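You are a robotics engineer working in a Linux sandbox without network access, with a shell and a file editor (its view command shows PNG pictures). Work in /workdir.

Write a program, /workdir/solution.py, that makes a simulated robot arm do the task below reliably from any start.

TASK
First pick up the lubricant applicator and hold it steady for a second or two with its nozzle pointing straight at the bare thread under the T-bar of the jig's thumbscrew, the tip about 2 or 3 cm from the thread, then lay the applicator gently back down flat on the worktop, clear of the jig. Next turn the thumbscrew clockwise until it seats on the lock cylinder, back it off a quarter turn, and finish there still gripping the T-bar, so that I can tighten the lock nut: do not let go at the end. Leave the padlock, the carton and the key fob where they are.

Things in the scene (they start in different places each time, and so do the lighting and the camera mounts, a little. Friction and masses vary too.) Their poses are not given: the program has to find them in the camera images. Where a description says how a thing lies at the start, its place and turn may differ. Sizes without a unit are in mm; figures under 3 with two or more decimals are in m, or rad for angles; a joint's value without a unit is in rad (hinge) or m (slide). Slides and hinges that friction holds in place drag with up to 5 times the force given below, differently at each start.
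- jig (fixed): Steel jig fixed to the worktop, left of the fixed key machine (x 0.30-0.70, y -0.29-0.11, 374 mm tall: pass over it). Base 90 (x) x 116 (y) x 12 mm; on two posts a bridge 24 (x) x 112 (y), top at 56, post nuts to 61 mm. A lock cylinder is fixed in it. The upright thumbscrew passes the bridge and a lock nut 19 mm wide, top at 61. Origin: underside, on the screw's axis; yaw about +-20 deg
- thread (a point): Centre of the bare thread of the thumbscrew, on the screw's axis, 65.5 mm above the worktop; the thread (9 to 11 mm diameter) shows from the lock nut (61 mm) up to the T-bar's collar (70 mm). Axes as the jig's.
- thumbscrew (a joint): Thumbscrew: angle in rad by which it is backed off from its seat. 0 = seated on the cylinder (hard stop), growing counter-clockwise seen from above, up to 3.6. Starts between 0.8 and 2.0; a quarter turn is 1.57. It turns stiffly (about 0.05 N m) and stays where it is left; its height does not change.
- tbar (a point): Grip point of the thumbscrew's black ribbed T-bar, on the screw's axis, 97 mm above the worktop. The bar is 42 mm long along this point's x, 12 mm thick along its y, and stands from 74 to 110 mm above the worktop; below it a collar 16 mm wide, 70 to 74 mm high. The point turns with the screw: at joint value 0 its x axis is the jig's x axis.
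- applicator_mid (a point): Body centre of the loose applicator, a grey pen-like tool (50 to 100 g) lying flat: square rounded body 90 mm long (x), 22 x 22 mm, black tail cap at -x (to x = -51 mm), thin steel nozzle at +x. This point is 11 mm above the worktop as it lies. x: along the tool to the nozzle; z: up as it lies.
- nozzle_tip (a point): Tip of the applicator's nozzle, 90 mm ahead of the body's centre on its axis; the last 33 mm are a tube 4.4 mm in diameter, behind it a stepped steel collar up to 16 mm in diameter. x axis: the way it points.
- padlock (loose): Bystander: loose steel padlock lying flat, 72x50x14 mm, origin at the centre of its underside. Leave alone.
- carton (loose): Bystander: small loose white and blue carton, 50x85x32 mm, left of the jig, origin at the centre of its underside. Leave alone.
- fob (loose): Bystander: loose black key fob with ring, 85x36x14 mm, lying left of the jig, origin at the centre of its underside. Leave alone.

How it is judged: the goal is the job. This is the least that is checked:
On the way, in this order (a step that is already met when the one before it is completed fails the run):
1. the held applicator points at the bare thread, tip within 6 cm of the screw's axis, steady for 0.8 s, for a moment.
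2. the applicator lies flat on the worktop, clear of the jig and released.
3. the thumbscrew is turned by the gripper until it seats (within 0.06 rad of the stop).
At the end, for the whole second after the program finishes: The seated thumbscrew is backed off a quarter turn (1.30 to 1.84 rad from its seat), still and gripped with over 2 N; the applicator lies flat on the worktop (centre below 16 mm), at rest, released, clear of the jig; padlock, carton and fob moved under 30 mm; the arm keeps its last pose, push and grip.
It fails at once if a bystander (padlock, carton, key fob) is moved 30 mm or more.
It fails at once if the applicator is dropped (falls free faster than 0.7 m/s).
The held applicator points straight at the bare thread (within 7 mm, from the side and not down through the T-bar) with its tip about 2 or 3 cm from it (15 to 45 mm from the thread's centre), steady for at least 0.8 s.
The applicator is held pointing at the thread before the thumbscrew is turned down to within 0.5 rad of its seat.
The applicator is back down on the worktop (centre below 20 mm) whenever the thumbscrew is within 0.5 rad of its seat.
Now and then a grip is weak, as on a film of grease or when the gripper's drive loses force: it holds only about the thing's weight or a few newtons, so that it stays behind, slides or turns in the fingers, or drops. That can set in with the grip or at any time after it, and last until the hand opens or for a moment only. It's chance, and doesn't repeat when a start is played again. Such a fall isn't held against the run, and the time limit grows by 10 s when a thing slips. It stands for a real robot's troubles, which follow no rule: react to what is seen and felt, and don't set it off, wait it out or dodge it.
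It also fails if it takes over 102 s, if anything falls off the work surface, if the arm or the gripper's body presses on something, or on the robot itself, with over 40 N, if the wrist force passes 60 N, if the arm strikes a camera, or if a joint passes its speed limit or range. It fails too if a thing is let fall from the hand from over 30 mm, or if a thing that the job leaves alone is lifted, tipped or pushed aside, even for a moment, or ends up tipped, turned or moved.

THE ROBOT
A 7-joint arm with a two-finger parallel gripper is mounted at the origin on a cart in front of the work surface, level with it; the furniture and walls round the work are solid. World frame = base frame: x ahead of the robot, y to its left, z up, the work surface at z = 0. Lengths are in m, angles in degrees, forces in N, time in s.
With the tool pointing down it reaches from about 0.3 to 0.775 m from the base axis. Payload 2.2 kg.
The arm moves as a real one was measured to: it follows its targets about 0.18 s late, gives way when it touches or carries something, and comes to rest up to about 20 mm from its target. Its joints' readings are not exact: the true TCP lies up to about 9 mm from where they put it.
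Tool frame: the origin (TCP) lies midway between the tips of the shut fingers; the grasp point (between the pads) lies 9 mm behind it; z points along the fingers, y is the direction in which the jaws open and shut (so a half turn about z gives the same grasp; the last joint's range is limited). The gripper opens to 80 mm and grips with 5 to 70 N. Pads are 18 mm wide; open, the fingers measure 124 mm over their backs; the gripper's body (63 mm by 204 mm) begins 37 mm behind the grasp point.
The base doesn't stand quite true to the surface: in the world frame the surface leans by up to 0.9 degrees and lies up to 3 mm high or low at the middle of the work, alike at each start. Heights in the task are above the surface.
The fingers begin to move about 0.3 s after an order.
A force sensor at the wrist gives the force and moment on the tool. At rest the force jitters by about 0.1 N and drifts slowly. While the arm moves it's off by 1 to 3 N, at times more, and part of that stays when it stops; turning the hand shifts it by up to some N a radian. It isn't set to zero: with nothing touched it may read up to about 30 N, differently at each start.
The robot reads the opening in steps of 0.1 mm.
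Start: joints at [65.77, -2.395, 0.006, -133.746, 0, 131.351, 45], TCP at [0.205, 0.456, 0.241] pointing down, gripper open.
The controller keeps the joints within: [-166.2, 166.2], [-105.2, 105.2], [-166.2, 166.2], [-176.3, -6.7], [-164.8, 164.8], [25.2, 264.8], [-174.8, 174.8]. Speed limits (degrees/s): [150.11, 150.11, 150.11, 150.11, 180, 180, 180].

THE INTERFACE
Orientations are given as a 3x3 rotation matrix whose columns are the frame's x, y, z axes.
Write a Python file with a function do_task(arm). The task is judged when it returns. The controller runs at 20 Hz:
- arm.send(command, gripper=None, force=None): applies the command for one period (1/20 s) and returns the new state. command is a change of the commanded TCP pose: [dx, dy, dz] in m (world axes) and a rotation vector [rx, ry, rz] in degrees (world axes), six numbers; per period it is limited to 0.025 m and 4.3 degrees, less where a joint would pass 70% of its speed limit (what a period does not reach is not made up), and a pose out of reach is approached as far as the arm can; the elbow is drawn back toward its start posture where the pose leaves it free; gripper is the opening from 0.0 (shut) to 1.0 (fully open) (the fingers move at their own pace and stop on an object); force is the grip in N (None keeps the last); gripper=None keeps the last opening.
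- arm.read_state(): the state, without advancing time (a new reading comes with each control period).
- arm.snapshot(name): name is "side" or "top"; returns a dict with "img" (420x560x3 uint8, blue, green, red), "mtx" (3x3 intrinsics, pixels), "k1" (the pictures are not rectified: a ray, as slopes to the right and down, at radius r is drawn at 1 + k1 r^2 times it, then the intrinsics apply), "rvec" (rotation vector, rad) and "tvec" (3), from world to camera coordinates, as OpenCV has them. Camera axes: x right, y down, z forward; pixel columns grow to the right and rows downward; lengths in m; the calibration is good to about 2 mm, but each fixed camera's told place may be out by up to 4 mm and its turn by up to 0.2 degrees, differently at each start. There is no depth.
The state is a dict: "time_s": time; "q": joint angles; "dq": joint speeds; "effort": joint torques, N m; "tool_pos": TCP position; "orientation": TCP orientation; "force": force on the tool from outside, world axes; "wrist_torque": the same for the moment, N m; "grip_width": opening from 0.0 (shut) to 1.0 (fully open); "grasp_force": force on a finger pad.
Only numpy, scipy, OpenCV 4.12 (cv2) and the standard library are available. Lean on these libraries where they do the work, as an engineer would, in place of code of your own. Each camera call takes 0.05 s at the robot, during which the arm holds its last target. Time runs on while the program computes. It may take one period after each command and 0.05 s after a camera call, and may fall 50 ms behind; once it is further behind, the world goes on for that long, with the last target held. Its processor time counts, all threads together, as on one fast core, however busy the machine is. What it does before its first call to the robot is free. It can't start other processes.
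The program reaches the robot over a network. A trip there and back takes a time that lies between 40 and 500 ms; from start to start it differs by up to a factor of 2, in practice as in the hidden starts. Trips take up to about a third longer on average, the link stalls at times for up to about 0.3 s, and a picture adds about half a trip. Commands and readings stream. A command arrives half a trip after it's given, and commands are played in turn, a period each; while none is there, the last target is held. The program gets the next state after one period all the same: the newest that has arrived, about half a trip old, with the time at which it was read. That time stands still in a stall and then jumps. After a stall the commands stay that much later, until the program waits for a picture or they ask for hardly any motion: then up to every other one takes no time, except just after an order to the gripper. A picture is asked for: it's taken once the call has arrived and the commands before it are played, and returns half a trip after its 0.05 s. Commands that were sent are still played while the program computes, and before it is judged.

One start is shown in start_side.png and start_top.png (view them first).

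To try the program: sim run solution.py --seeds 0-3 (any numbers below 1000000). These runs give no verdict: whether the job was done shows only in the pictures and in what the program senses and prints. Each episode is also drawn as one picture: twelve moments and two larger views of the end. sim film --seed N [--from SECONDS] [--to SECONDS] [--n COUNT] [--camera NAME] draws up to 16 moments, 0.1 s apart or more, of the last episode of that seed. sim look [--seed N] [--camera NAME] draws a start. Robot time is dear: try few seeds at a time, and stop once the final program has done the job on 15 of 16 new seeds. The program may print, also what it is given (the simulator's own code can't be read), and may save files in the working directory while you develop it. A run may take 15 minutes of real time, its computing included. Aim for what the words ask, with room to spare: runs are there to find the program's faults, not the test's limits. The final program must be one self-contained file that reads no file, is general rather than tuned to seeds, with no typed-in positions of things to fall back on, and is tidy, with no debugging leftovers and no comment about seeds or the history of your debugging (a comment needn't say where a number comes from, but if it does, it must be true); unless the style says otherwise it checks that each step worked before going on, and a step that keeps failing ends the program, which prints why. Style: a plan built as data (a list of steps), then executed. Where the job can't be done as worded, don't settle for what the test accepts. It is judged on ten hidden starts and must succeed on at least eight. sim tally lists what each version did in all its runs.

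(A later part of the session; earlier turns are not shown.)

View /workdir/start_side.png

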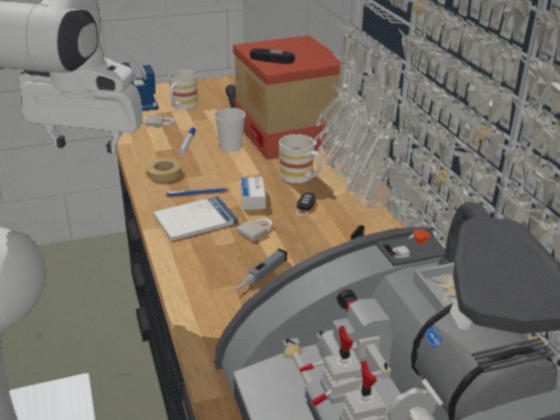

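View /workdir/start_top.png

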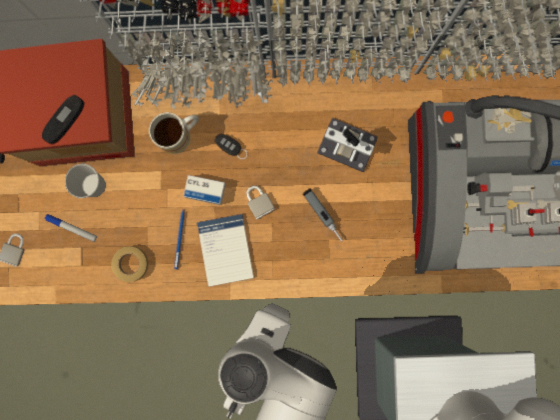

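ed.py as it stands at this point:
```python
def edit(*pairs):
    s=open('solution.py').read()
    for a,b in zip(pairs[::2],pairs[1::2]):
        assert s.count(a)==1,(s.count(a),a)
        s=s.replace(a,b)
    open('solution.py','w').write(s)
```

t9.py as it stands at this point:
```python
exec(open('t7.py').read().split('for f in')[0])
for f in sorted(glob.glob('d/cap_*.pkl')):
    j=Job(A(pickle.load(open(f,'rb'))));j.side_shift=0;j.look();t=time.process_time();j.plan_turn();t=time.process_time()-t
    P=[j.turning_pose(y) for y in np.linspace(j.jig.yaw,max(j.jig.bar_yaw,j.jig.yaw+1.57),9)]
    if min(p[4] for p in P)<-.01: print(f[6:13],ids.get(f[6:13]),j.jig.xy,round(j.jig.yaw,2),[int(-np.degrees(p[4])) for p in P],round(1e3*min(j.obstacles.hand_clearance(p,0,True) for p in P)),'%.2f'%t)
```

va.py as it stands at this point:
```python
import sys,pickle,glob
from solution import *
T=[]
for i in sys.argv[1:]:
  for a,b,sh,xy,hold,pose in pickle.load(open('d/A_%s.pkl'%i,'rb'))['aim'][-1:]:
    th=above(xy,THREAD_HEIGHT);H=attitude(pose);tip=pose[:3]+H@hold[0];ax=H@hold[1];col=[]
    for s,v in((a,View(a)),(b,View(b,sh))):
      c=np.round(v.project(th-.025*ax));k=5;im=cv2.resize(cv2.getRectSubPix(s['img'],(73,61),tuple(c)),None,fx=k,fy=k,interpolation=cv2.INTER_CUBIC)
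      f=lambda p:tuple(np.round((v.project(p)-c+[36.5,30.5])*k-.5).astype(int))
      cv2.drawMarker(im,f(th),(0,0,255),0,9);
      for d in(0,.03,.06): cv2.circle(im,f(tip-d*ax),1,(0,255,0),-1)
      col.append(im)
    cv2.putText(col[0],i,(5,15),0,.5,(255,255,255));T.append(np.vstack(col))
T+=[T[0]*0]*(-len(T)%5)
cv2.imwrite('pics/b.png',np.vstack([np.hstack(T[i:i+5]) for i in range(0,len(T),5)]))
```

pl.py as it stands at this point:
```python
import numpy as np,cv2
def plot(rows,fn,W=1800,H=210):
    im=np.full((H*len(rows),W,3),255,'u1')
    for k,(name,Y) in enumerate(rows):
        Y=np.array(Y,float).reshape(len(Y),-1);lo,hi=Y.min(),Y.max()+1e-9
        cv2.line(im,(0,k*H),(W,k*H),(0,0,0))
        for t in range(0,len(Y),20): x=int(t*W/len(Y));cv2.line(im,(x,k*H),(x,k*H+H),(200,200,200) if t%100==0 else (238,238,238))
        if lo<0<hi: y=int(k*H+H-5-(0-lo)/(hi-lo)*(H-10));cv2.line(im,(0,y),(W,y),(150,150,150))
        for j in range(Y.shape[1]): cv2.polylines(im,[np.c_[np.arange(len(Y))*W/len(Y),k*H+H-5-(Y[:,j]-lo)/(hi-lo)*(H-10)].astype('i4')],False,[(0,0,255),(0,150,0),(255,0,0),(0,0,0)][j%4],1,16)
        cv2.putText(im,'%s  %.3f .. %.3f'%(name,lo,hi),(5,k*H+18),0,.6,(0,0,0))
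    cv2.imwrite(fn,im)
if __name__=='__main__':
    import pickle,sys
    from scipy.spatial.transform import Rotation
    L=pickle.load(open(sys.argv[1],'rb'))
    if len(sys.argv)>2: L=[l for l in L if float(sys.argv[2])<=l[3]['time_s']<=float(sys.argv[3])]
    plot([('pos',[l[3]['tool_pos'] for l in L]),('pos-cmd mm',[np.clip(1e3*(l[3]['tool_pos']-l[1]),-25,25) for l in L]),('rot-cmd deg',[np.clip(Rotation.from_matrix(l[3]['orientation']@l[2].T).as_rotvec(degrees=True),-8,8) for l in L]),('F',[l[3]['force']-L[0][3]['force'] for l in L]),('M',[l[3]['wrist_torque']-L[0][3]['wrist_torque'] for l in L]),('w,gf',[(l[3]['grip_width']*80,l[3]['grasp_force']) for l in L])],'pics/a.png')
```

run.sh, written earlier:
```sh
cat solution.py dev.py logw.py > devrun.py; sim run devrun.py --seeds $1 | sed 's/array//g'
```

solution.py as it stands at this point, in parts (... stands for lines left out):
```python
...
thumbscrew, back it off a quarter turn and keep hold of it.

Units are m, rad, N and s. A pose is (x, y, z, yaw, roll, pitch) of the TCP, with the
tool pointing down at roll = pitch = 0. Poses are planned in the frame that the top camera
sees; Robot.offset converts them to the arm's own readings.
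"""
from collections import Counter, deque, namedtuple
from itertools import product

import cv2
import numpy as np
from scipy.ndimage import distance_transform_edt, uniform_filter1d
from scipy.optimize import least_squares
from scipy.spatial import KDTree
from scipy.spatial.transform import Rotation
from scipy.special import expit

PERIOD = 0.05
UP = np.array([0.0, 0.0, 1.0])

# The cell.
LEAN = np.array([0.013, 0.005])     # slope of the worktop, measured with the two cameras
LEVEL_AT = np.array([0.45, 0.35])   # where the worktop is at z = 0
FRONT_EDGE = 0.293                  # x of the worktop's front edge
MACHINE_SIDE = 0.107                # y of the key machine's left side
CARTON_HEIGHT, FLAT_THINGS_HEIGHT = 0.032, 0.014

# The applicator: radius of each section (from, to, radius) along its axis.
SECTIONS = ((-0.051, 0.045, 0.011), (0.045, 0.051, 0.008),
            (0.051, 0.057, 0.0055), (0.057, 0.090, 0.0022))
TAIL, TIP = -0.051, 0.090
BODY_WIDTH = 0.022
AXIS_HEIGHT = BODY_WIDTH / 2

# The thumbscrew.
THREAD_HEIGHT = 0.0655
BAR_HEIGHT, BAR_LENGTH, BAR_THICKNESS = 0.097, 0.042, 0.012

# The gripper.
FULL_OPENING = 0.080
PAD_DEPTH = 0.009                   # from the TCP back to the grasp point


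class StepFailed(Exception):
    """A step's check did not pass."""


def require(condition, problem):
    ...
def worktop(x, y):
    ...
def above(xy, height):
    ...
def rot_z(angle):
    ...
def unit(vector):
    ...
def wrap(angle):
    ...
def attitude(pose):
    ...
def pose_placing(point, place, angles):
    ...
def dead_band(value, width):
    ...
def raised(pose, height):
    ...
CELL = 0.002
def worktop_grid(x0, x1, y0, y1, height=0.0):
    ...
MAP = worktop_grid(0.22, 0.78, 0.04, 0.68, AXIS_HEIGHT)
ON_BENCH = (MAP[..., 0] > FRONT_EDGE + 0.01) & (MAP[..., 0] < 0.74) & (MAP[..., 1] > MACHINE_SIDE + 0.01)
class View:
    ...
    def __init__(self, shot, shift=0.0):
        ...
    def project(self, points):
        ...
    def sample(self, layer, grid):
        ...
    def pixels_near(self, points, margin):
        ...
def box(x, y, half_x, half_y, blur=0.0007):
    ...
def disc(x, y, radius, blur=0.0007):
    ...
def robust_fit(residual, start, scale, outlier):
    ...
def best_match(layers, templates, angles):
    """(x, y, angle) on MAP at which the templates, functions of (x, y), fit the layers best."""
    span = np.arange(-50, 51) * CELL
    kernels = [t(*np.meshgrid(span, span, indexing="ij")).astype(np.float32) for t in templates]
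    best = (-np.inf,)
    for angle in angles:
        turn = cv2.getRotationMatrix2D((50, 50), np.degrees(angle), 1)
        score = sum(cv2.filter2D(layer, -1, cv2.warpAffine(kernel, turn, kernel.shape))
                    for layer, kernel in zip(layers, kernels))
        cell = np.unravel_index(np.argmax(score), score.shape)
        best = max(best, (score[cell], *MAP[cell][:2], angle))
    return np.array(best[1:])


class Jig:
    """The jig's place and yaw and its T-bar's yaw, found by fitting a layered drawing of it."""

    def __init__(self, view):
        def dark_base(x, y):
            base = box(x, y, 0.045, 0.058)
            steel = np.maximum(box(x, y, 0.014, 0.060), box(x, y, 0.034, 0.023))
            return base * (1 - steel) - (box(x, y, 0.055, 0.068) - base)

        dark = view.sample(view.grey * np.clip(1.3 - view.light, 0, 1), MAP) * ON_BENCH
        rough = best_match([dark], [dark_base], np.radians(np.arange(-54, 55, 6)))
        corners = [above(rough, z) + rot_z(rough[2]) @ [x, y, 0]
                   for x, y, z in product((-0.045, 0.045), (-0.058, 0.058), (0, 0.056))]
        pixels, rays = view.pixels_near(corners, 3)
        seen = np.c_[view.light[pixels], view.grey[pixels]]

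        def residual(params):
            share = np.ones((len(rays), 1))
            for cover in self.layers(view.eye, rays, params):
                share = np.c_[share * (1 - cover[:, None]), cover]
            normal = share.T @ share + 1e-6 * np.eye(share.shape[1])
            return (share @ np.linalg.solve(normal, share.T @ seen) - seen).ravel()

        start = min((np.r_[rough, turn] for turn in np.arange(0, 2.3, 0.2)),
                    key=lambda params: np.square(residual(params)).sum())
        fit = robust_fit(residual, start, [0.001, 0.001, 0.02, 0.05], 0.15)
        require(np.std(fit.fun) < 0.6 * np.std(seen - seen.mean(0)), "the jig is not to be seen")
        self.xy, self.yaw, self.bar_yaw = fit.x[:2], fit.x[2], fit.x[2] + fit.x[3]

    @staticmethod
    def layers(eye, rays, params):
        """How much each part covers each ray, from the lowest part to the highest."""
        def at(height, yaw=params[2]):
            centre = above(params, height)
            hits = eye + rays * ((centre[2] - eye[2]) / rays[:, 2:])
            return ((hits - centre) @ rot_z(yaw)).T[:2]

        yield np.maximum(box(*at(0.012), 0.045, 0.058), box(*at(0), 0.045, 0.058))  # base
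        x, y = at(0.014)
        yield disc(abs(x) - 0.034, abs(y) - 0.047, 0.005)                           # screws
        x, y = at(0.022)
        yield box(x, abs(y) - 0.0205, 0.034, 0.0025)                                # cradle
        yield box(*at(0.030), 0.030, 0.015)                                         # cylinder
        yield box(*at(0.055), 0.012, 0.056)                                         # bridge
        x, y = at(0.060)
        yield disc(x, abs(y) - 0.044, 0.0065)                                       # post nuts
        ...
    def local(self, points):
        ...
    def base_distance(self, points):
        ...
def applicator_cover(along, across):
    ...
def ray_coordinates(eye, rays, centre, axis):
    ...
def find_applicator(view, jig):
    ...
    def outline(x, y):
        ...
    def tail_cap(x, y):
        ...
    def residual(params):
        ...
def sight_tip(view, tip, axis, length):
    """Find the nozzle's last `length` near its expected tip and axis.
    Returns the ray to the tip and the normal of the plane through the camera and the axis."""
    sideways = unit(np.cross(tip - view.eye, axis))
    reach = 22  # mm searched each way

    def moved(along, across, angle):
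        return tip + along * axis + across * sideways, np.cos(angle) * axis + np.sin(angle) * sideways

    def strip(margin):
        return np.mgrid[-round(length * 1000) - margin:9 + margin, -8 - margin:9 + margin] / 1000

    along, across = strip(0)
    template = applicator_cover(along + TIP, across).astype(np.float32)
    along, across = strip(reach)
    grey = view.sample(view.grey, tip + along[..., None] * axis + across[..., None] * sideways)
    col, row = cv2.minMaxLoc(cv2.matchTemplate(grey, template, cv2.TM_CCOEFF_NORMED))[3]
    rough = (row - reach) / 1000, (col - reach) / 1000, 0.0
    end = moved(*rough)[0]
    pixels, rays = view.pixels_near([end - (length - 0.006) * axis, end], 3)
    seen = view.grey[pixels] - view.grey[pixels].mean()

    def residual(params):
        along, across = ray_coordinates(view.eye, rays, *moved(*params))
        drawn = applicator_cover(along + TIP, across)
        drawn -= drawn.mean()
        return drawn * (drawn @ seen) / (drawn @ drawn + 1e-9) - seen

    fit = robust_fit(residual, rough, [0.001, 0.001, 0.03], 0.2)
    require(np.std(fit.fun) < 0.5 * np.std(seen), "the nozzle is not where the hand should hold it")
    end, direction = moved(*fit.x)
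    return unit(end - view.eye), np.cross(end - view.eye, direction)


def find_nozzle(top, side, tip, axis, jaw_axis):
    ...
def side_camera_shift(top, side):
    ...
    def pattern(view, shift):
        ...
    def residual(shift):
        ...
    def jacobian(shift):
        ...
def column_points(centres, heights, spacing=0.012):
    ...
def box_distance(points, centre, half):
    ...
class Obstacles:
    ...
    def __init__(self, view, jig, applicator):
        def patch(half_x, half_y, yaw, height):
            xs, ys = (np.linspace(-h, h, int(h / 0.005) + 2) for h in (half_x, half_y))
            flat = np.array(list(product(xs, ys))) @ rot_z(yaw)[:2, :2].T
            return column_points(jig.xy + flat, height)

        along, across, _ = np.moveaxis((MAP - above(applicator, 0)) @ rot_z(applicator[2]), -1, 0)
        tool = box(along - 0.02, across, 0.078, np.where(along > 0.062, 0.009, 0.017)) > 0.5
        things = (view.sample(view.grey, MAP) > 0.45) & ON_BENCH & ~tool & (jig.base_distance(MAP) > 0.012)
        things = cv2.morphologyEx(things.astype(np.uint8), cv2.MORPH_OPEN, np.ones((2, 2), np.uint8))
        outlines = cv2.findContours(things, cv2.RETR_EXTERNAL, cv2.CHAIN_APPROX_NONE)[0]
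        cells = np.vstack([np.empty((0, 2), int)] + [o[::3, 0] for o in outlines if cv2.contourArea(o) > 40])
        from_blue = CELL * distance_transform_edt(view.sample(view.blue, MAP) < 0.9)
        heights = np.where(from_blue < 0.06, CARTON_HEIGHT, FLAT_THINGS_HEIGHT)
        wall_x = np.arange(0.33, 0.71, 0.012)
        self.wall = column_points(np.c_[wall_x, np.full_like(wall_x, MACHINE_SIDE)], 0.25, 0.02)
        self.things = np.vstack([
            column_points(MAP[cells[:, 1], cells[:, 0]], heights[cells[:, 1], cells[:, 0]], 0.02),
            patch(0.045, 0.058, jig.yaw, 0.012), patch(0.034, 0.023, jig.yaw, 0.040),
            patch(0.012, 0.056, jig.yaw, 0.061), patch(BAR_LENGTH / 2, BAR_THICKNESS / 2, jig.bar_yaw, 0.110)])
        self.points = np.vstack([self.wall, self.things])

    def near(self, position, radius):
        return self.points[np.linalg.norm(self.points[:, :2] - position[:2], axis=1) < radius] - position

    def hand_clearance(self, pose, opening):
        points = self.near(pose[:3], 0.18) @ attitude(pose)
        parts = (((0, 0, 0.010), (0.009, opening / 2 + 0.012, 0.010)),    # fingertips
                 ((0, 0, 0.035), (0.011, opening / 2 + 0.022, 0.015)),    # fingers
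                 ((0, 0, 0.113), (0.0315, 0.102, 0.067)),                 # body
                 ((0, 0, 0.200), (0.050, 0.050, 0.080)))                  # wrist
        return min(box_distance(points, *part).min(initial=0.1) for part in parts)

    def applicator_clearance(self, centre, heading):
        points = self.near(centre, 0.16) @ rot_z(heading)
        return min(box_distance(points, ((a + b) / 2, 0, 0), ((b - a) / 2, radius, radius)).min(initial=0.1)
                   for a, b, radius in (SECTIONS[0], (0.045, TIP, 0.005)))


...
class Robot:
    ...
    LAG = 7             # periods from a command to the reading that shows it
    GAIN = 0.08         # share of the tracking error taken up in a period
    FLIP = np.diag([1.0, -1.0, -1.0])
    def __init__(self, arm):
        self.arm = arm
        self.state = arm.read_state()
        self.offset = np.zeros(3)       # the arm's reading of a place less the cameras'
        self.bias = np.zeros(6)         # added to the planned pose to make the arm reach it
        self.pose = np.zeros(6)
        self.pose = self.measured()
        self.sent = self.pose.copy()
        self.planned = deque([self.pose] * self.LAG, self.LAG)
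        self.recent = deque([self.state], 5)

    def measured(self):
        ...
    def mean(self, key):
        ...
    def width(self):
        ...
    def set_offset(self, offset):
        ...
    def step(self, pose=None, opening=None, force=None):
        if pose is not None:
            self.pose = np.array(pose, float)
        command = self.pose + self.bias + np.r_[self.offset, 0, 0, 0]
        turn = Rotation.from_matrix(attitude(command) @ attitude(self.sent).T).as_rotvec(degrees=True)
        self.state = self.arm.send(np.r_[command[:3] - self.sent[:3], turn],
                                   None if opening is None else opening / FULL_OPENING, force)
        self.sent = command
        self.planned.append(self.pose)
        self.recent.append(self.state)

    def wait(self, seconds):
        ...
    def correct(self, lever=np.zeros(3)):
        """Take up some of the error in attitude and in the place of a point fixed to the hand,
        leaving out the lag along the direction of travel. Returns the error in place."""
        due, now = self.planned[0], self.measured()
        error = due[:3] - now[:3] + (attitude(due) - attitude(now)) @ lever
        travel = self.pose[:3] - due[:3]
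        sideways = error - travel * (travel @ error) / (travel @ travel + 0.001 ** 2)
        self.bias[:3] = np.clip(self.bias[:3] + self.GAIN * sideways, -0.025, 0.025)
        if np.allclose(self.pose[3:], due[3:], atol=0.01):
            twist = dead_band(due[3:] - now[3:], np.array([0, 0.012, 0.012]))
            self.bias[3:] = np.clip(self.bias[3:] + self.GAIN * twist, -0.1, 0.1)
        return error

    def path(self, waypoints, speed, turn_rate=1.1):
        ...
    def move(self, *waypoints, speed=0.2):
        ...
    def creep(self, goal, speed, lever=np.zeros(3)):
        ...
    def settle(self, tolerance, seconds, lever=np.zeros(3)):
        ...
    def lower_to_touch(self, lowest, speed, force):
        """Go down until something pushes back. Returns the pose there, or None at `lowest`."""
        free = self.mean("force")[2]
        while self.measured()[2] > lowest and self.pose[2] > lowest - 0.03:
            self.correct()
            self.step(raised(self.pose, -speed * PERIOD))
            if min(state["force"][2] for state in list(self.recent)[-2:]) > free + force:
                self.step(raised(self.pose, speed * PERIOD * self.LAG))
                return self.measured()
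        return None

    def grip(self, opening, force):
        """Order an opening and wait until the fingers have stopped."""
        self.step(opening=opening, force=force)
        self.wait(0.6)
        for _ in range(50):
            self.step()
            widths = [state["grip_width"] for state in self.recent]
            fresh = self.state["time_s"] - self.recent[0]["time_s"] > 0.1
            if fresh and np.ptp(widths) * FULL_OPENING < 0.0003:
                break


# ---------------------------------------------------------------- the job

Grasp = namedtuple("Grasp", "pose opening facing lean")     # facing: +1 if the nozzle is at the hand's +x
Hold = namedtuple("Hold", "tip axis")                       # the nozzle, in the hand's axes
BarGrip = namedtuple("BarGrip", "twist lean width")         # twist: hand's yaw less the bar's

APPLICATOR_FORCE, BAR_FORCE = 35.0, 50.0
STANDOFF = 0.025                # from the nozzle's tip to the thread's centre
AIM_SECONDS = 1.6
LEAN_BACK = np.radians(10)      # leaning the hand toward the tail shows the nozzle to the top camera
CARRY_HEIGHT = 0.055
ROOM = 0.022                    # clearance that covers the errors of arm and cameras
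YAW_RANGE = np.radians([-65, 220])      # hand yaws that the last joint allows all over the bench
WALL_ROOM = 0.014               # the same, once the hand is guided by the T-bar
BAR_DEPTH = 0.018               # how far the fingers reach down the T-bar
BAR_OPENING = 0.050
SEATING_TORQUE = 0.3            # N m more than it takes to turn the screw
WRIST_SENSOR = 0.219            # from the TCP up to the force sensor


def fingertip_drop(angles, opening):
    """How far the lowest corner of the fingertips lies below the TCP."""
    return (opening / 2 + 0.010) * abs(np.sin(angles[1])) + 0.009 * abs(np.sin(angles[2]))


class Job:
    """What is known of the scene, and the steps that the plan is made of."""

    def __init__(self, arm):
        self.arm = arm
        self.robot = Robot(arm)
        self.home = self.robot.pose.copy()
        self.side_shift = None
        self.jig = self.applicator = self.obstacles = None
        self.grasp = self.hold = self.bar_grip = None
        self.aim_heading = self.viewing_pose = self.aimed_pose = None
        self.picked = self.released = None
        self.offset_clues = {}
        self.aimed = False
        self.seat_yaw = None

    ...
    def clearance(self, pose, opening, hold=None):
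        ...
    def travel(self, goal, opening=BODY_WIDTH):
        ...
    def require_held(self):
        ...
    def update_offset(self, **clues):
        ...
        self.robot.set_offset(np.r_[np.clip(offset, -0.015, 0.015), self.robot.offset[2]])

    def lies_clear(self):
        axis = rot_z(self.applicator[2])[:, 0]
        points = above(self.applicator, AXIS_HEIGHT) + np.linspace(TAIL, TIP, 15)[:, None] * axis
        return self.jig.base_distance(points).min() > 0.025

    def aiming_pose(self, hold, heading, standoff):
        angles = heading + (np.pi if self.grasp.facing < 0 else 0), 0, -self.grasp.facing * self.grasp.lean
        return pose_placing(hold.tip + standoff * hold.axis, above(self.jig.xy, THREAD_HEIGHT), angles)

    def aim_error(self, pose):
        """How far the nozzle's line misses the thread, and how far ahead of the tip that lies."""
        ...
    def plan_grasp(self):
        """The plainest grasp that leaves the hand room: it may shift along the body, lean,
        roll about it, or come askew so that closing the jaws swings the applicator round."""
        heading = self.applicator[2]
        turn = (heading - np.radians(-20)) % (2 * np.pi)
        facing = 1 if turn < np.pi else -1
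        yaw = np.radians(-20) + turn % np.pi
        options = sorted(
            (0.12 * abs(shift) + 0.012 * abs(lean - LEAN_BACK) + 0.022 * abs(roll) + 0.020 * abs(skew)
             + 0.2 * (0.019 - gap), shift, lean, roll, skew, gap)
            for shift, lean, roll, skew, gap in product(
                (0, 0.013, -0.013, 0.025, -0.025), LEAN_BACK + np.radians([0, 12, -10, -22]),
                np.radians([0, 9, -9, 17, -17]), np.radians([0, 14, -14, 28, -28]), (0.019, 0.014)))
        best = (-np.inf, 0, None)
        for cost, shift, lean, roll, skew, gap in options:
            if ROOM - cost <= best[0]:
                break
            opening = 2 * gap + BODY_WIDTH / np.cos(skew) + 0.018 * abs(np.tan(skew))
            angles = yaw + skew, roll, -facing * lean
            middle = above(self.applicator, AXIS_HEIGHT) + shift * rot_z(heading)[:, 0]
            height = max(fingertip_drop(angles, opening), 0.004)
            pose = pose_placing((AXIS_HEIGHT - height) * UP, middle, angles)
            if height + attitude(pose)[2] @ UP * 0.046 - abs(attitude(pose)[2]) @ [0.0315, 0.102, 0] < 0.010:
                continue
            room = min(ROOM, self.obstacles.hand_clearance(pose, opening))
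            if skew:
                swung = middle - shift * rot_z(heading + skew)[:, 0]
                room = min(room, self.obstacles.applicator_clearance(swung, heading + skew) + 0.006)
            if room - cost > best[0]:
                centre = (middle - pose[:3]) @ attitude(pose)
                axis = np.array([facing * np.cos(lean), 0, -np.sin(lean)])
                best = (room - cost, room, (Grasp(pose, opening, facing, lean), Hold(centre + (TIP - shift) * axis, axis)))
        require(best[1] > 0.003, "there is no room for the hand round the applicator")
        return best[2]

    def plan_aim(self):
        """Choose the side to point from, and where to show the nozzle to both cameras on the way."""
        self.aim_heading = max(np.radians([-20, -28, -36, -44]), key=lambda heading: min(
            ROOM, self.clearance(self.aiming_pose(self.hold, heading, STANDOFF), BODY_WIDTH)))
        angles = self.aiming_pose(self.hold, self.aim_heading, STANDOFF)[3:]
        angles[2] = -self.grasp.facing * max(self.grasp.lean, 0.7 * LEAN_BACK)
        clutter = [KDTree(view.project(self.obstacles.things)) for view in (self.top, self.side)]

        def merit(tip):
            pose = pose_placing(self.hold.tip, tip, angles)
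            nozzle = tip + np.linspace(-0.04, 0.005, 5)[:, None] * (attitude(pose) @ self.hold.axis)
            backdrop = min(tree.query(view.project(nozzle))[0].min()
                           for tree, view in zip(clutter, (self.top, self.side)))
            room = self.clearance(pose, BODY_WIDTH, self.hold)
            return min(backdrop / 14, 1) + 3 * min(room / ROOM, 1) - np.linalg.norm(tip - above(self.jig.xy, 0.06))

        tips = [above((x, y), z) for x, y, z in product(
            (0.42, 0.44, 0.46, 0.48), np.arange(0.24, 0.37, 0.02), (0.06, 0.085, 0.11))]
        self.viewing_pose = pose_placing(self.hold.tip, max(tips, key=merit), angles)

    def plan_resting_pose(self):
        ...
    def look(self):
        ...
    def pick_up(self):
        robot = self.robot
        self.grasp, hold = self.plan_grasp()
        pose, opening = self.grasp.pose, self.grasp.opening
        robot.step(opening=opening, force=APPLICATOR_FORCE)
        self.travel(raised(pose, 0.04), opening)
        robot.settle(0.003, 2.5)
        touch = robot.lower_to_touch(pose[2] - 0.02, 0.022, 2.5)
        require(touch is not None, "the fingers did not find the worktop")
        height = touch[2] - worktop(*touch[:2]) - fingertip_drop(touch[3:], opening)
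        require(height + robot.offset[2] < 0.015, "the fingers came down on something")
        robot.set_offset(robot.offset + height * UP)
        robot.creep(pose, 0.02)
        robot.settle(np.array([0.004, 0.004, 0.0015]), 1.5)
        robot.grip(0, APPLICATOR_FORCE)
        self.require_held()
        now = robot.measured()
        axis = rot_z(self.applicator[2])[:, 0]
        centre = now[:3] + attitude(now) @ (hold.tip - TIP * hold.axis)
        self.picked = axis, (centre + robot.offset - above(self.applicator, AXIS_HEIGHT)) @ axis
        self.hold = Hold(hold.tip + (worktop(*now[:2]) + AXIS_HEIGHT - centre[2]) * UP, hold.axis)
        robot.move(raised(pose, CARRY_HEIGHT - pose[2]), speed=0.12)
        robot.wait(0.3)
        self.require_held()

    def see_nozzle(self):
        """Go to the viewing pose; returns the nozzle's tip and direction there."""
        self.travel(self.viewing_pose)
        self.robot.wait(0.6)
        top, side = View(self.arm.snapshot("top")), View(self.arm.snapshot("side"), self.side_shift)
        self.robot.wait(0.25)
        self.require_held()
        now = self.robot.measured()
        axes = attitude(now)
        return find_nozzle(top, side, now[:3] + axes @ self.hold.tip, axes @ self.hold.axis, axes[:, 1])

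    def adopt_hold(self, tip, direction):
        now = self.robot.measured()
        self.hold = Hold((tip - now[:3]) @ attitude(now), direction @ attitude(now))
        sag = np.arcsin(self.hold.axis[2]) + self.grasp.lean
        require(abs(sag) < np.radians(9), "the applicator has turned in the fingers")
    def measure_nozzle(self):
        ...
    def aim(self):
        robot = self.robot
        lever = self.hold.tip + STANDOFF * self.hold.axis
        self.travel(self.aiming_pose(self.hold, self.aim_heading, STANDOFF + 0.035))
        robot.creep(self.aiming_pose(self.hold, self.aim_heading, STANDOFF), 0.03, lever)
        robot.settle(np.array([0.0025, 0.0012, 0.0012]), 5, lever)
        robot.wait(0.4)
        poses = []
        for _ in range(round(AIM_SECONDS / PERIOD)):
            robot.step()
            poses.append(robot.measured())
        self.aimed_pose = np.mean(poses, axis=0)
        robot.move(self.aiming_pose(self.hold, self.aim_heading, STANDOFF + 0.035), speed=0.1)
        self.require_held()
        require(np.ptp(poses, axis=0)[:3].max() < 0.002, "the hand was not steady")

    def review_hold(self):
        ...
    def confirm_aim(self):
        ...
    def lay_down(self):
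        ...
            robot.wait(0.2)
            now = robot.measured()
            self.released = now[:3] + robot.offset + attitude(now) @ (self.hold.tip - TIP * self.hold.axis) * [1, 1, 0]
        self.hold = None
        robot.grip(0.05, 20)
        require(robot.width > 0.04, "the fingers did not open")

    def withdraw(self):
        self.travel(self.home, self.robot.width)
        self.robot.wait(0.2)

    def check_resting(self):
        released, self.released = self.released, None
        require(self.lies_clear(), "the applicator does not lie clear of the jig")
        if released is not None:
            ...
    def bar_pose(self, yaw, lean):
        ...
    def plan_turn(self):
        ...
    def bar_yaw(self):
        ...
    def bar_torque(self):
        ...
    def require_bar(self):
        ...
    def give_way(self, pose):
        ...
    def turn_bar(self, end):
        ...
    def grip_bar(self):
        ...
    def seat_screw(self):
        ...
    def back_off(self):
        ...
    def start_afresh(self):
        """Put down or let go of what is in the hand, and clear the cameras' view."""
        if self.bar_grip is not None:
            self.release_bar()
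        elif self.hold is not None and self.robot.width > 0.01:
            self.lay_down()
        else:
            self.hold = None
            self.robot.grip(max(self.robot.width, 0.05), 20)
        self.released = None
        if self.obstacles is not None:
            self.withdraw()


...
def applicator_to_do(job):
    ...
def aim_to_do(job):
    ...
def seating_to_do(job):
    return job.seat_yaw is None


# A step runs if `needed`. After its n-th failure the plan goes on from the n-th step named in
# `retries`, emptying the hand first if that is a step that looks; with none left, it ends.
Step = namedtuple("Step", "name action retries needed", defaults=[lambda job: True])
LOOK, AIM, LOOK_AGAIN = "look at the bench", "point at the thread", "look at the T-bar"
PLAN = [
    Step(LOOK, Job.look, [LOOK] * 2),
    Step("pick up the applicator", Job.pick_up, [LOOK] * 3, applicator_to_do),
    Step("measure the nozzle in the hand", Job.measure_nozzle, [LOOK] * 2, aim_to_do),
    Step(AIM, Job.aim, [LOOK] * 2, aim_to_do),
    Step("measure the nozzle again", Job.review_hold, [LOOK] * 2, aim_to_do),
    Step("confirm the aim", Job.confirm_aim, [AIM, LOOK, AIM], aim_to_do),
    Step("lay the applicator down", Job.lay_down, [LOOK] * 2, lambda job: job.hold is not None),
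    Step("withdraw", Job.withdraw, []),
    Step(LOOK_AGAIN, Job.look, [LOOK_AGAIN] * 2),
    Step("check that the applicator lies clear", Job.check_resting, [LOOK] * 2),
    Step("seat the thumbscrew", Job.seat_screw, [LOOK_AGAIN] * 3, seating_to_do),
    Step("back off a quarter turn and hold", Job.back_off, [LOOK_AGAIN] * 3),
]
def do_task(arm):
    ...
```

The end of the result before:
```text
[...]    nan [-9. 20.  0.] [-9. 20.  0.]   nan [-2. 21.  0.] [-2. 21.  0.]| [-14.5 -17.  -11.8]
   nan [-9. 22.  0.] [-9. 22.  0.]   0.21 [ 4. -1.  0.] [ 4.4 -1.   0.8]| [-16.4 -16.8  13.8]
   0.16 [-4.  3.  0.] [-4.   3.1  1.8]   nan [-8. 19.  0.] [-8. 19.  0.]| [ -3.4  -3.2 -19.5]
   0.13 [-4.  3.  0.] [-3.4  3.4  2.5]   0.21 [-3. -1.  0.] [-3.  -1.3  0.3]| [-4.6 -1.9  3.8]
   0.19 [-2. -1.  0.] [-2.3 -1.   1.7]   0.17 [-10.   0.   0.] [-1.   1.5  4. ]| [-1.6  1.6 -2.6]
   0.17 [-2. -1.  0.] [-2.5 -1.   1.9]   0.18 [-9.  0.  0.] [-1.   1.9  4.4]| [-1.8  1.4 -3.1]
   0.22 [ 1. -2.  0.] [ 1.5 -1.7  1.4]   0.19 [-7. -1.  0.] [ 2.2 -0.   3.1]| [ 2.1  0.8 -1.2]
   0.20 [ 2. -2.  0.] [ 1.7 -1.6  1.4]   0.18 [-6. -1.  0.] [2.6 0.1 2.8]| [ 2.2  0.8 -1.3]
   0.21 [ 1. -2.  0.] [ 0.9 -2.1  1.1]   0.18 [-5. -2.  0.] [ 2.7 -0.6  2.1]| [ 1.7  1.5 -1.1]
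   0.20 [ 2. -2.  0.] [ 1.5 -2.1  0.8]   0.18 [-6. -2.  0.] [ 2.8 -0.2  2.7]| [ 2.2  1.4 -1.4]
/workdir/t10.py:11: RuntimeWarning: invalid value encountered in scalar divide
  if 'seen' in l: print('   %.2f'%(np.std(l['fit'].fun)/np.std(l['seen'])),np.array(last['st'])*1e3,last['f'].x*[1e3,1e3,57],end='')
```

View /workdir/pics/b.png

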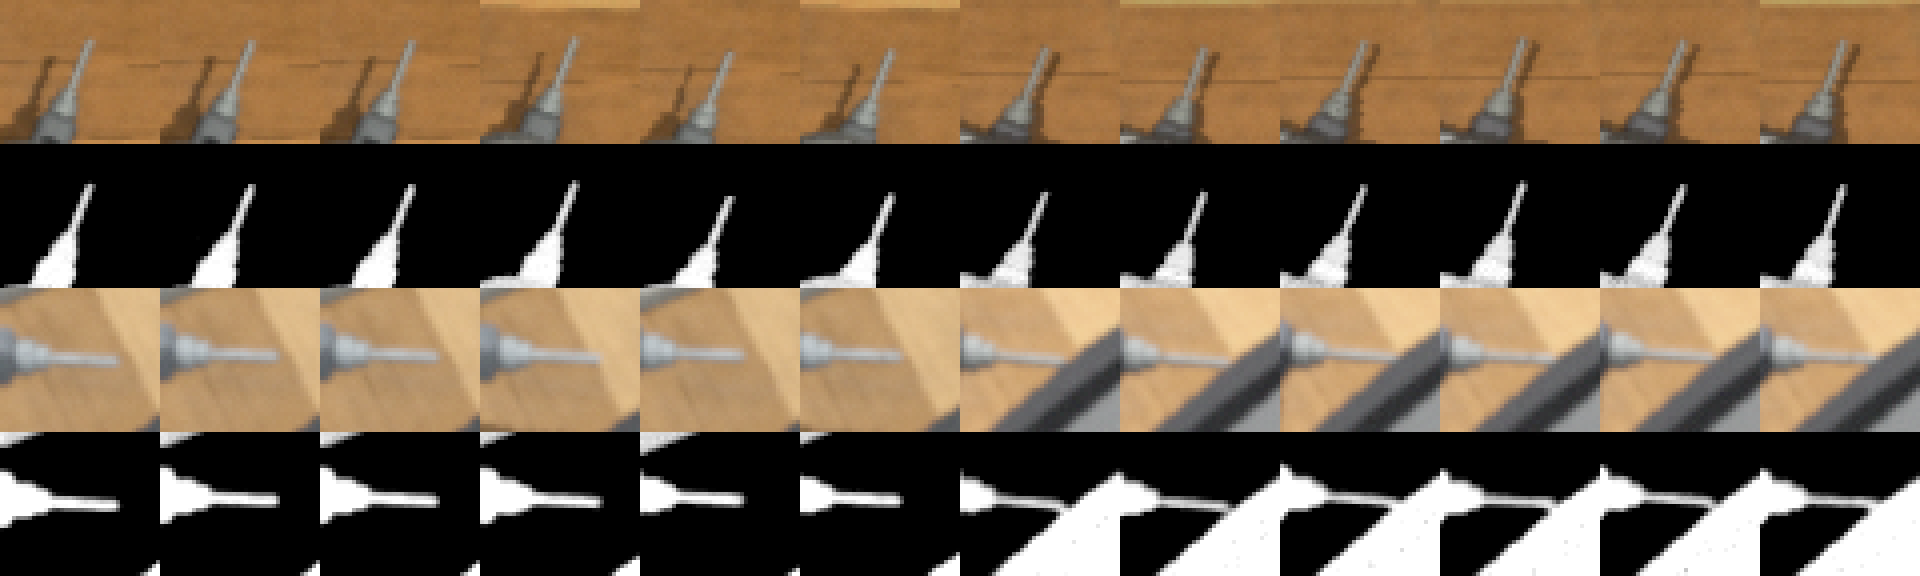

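```bash
cd /workdir; set -e; python3 - <<'E'
from ed import edit
edit('''BarGrip = namedtuple("BarGrip", "twist lean width")         # twist: hand's yaw less the bar's
''','',
'''YAW_RANGE = np.radians([-65, 220])      # hand yaws that the last joint allows all over the bench
''','',
"35.0, 50.0","35.0, 40.0",
"BAR_HEIGHT, BAR_LENGTH, BAR_THICKNESS = 0.097,","BAR_TOP, BAR_LENGTH, BAR_THICKNESS = 0.110,",
"jig.bar_yaw, 0.110)","jig.bar_yaw, BAR_TOP)",
'''PAD_DEPTH = 0.009                   # from the TCP back to the grasp point
''','',
"distance_transform_edt, uniform","distance_transform_edt, maximum_filter1d, uniform",
'''class Job:''','''def bar_width(lean):
    """The opening of jaws that lean about the T-bar."""
    return BAR_THICKNESS * np.cos(lean) + BAR_DEPTH * np.sin(lean)


class Job:''',
"self.grasp = self.hold = self.bar_grip = None","self.grasp = self.hold = None",
"        self.seat_yaw = None\n","        self.turning_pose = self.free_force = self.seat_yaw = None\n",
'''        if self.bar_grip is not None:
            self.release_bar()
        elif self.hold''','''        if self.hold''',
'''            self.robot.grip(max(self.robot.width, 0.05), 20)
''','''            self.robot.grip(max(self.robot.width, BAR_OPENING), 20)
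''',
'''    def withdraw(self):
''','''    def withdraw(self):
        self.robot.move(raised(self.robot.pose, 0.045), speed=0.15)
''',
'''    Step("seat the''','''    Step("grip the T-bar", Job.grip_bar, [LOOK_AGAIN] * 3),
    Step("seat the''',
'''CARTON_HEIGHT, FLAT_THINGS_HEIGHT =''','''RACK_FRONT = 0.750                  # x of the key rack's front
RACK_BULGE = (0.70, 0.44)           # x and least y of the bunches of keys that stand out from it
CARTON_HEIGHT, FLAT_THINGS_HEIGHT =''',
'''        wall_x = np.arange(0.33, 0.71, 0.012)
        self.wall = column_points(np.c_[wall_x, np.full_like(wall_x, MACHINE_SIDE)], 0.25, 0.02)
''','''        machine = np.linspace((0.30, MACHINE_SIDE), (0.71, MACHINE_SIDE), 35)
        rack = np.vstack([np.linspace((RACK_FRONT, 0.05), (RACK_FRONT, RACK_BULGE[1]), 32),
                          np.linspace(RACK_BULGE, (RACK_BULGE[0], 0.60), 14)])
        self.walls = np.vstack([column_points(machine, 0.25, 0.015), column_points(rack, 0.45, 0.015)])
        arch = 0.205 * np.sqrt(np.maximum(1 - ((machine[:, 0] - 0.66) / 0.325) ** 2, 0))
        self.side_panel = column_points(machine, arch)      # the machine's side as the cameras see it
''',
"np.vstack([self.wall, self.things])","np.vstack([self.walls, self.things])",
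'''    def near(self, position, radius):
        return self.points[np.linalg.norm(self.points[:, :2] - position[:2], axis=1) < radius] - position

    def hand_clearance(self, pose, opening):
        points = self.near(pose[:3], 0.18) @ attitude(pose)
''','''    @staticmethod
    def near(points, position):
        return points[np.linalg.norm(points[:, :2] - position[:2], axis=1) < 0.18] - position

    def backdrop(self, view):
        """A function: how many pixels of bare wood lie round a nozzle with this tip and axis."""
        clutter = KDTree(view.project(np.vstack([self.things, self.side_panel])))
        return lambda tip, axis: clutter.query(view.project(np.linspace(tip - 0.04 * axis, tip, 5)))[0].min()

    def hand_clearance(self, pose, opening, walls_only=False):
        points = self.near(self.walls if walls_only else self.points, pose[:3]) @ attitude(pose)
''',
"self.near(centre, 0.16)","self.near(self.points, centre)",
'''        self.recent = deque([self.state], 5)
''','''        self.recent = deque([self.state], 5)
        self.rest_force = self.state["force"]
''',
'''        due, now = self.planned[0], self.measured()
''','''        if np.linalg.norm((self.mean("force") - self.rest_force)[:2]) > 20:
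            self.bias[:3] = 0
            raise StepFailed("the hand is pressing sideways on something")
        due, now = self.planned[0], self.measured()
''',
"TM_CCOEFF_NORMED))[3]","TM_SQDIFF))[2]",
'''        clutter = [KDTree(view.project(self.obstacles.things)) for view in (self.top, self.side)]
''','''        backdrops = [self.obstacles.backdrop(view) for view in (self.top, self.side)]
''',
'''            nozzle = tip + np.linspace(-0.04, 0.005, 5)[:, None] * (attitude(pose) @ self.hold.axis)
            backdrop = min(tree.query(view.project(nozzle))[0].min()
                           for tree, view in zip(clutter, (self.top, self.side)))
''','''            wood = min(backdrop(tip, attitude(pose) @ self.hold.axis) for backdrop in backdrops)
''',"min(backdrop / 14, 1)","min(wood / 18, 1)",
'''        self.recent.append(self.state)
''','''        if self.state["time_s"] > self.recent[-1]["time_s"]:
            self.recent.append(self.state)
''',
'''            if min(state["force"][2] for state in list(self.recent)[-2:]) > free + force:
                self.step(raised(self.pose, speed * PERIOD * self.LAG))
                return self.measured()
''','''            before, now = self.recent[-2], self.recent[-1]
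            pushed = min(before["force"][2], now["force"][2]) > free + force
            sunk = before["tool_pos"][2] - now["tool_pos"][2]
            if pushed and sunk < 0.5 * speed * (now["time_s"] - before["time_s"]):
                touch = self.measured()
                self.bias[:3] *= [0.4, 0.4, 0]
                self.step(raised(self.pose, touch[2] - self.pose[2]))
                self.planned.extend([self.pose] * self.LAG)
                return touch
''',
'''        """Go down until something pushes back. Returns the pose there, or None at `lowest`."""''','''        """Go down until something stops the hand, then ease off.
        Returns the pose there, or None if nothing did above `lowest`."""''',
'''            widths = [state["grip_width"] for state in self.recent]
            fresh = self.state["time_s"] - self.recent[0]["time_s"] > 0.1
            if fresh and np.ptp(widths) * FULL_OPENING < 0.0003:
''','''            steady = np.ptp([state["grip_width"] for state in self.recent]) * FULL_OPENING < 0.0003
            if steady and self.recent[0]["time_s"] > ordered + 0.6:
''',
'''        self.step(opening=opening, force=force)
        self.wait(0.6)
        for _ in range(50):''','''        ordered = self.state["time_s"]
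        self.step(opening=opening, force=force)
        for _ in range(60):''',
'''        robot.creep(pose, 0.02)
        robot.settle(np.array([0.004, 0.004, 0.0015]), 1.5)
''','''        robot.bias[2] = 0.002
        robot.creep(pose, 0.02)
        robot.settle(np.array([0.004, 0.004, 0.0015]), 1.5)
''',
"fingertip_drop(angles, opening), 0.004)","fingertip_drop(angles, opening), 0.005)",
'''        self.travel(self.aiming_pose(self.hold, self.aim_heading, STANDOFF + 0.035))
        robot.creep(self.aiming_pose(self.hold, self.aim_heading, STANDOFF), 0.03, lever)
''','''        self.travel(self.aiming_pose(self.aim_heading, APPROACH + 0.012))
        robot.creep(self.aiming_pose(self.aim_heading, APPROACH), 0.03, lever)
        drift = np.r_[self.nozzle_drift(), 0, 0, 0]
        robot.creep(self.aiming_pose(self.aim_heading, STANDOFF) - drift, 0.035, lever)
''',
"np.mean(poses, axis=0)\n","np.mean(poses, axis=0) + drift\n",
"self.aiming_pose(self.hold, self.aim_heading, STANDOFF + 0.035), speed=0.1","self.aiming_pose(self.aim_heading, STANDOFF + 0.035), speed=0.1",
"def aiming_pose(self, hold, heading","def aiming_pose(self, heading",
"pose_placing(hold.tip + standoff * hold.axis,","pose_placing(self.hold.tip + standoff * self.hold.axis,",
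"self.aiming_pose(self.hold, heading, STANDOFF)","self.aiming_pose(heading, STANDOFF)",
"self.aiming_pose(self.hold, self.aim_heading, STANDOFF)[3:]","self.aiming_pose(self.aim_heading, STANDOFF)[3:]",
"AIM_SECONDS = 1.6\n","APPROACH = 0.075                # the same, where the nozzle is last sighted on the way in\nAIM_SECONDS = 1.6\n",
'''    def see_nozzle(self):
        """Go to the viewing pose; returns the nozzle's tip and direction there."""
        self.travel(self.viewing_pose)
        self.robot.wait(0.6)
        top, side = View(self.arm.snapshot("top")), View(self.arm.snapshot("side"), self.side_shift)
        self.robot.wait(0.25)
        self.require_held()
        now = self.robot.measured()
        axes = attitude(now)
        return find_nozzle(top, side, now[:3] + axes @ self.hold.tip, axes @ self.hold.axis, axes[:, 1])
''','''    def photograph_nozzle(self):
        """Both pictures, and the nozzle's tip and axis and the jaws' axis as the arm has them."""
        self.robot.wait(0.5)
        top, side = View(self.arm.snapshot("top")), View(self.arm.snapshot("side"), self.side_shift)
        self.robot.wait(0.15)
        self.require_held()
        now = self.robot.measured()
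        axes = attitude(now)
        return top, side, now[:3] + axes @ self.hold.tip, axes @ self.hold.axis, axes[:, 1]

    def see_nozzle(self):
        self.travel(self.viewing_pose)
        return find_nozzle(*self.photograph_nozzle())

    def nozzle_drift(self):
        """How far the tip is seen from where the arm has it, as far as the cameras can tell here."""
        top, side, tip, axis, jaw_axis = self.photograph_nozzle()
        drift = np.zeros(3)
        with suppress(StepFailed):
            ray, _ = sight_tip(top, tip, axis, 0.024)
            drift = top.eye + ray * (tip[2] - top.eye[2]) / ray[2] - tip
            if self.obstacles.backdrop(side)(tip, axis) > 8:
                drift = find_nozzle(top, side, tip, axis, jaw_axis)[0] - tip
        drift -= axis * (drift @ axis)
        return drift if np.linalg.norm(drift) < 0.006 else np.zeros(3)
''',
"from itertools","from contextlib import suppress\nfrom itertools")
E
cat >> dev.py <<'E'
_nd=Job.nozzle_drift
def _nd2(s):
    d=_nd(s);print('       drift',d*1e3,'moved',(s.robot.pose[:3]-s.viewing_pose[:3])*1e3);return d
Job.nozzle_drift=_nd2
_c=Robot.correct
def _c2(s,lever=np.zeros(3)):
    e=_c(s,lever)
    if lever.any(): _E.setdefault('err',[]).append(np.r_[e,s.bias[:3]])
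    return e
Robot.correct=_c2
E
python3 t9.py; sh run.sh 38; python3 va.py 4107485; python3 pl.py d/L_4107485.pkl
```

View /workdir/pics/a.png

```text
3681833 23: [0.635 0.231] -0.04 [0, 0, 0, 0, 2, 5, 7, 8, 8] 15 0.66
3723223 27: [0.656 0.297] -0.21 [0, 0, 0, 7, 16, 23, 25, 26, 26] 15 0.70
3788792 42: [0.644 0.281] -0.01 [0, 0, 1, 7, 14, 17, 17, 17, 17] 16 0.62
3831402 None [0.648 0.295] 0.41 [3, 9, 16, 19, 19, 19, 19, 19, 19] 16 0.77
3926692 31: [0.639 0.306] 0.17 [0, 0, 3, 9, 11, 11, 11, 11, 11] 15 0.58
4004371 None [0.636 0.236] -0.63 [0, 0, 0, 0, 0, 1, 5, 9, 9] 16 0.78
4015489 26: [0.602 0.215] 0.02 [15, 15, 15, 14, 9, 4, 0, 0, 0] 17 0.51
4050538 None [0.65  0.294] -0.17 [0, 0, 0, 6, 14, 19, 20, 20, 20] 14 0.59
4074435 None [0.65  0.234] -0.41 [0, 0, 0, 0, 5, 13, 19, 21, 21] 15 0.66
4085473 34: [0.649 0.195] -0.01 [29, 29, 29, 29, 28, 25, 21, 20, 20] 14 0.91
4107485 38: [0.675 0.225] -0.02 [5, 18, 30, 32, 32, 32, 32, 32, 32] 6 0.71
4138322 None [0.662 0.255] -0.14 [0, 0, 6, 16, 26, 29, 30, 30, 30] 16 0.61
4156861 17: [0.635 0.266] -0.29 [0, 0, 0, 0, 0, 1, 4, 7, 7] 15 0.47
4177660 24: [0.602 0.215] -0.09 [13, 13, 13, 12, 8, 2, 0, 0, 0] 14 0.48
4178451 None [0.6   0.387] 0.31 [0, 0, 0, 0, 0, 1, 5, 9, 10] 15 0.48
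4188421 14: [0.654 0.287] -0.22 [0, 0, 0, 7, 18, 24, 26, 25, 25] 16 0.58
seed 38: ran (101.22 s, 2.6 s of it while the program computed)
  peaks (forces smoothed over 0.04 s; joint_speed as a share of its limit): {'wrist_N': 12.27, 'joint_speed': 0.28}
  printed:
      0.0 s  look at the bench: done
           pick_up (([460.8, 246.9,   4.7]), ([39.8,  0. , 10. ]), 'w', 21.8, 'off', ([0. , 0. , 3.1]), 'tip', ([-88.6,  -0. ,  -9.7]))
     10.9 s  pick up the applicator: done
           adopt_hold ('tip', ([-86.9,   0.1, -13.1]), 'sag -4.0', 'off', ([2.6, 2.2, 3.1]))
     14.5 s  measure the nozzle in the hand: done
           drift [ 0.4  1.1 -0.1] moved [146.   -9.5  16.9]
           aim [ 0.7 23.9]
     24.3 s  point at the thread: done
           adopt_hold ('tip', ([-87.5,   0.3, -13.2]), 'sag -3.7', 'off', ([2.6, 2.2, 3.1]))
     26.8 s  measure the nozzle again: done
           confirm_aim [ 0.9 23.2]
     26.8 s  confirm the aim: done
     32.2 s  lay the applicator down: done
     35.2 s  withdraw: done
     35.2 s  look at the T-bar: done
           check_resting ('off', ([1.8, 2.4, 3.1]), ([381.7, 301.2, 282.8]))
     35.2 s  check that the applicator lies clear: done
     44.1 s  grip the T-bar: done
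    hook unsupported operand type(s) for -: 'NoneType' and 'float'
     50.2 s  seat the thumbscrew: the thumbscrew did not stop at its seat
     55.6 s  look at the T-bar: done
           check_resting ('off', ([1.8, 2.4, 3.1]), ([381.7, 301.3, 282.8]))
     55.6 s  check that the applicator lies clear: done
     64.3 s  grip the T-bar: done
    hook unsupported operand type(s) for -: 'NoneType' and 'float'
     66.1 s  seat the thumbscrew: the thumbscrew did not stop at its seat
     71.6 s  look at the T-bar: done
           check_resting ('off', ([1.8, 2.4, 3.1]), ([381.7, 301.3, 282.8]))
     71.6 s  check that the applicator lies clear: done
     80.8 s  grip the T-bar: done
    hook unsupported operand type(s) for -: 'NoneType' and 'float'
     82.4 s  seat the thumbscrew: the thumbscrew did not stop at its seat
     87.7 s  look at the T-bar: done
           check_resting ('off', ([1.8, 2.4, 3.1]), ([381.7, 301.2, 282.8]))
     87.7 s  check that the applicator lies clear: done
     98.3 s  grip the T-bar: done
    hook unsupported operand type(s) for -: 'NoneType' and 'float'
     99.8 s  seat the thumbscrew: the thumbscrew did not stop at its seat
    Giving up: 'seat the thumbscrew' keeps failing: the thumbscrew did not stop at its seat.
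    ID 4107485
seed 38 drawn, picture: /workdir/pics/film_51_38.png
1 run
```

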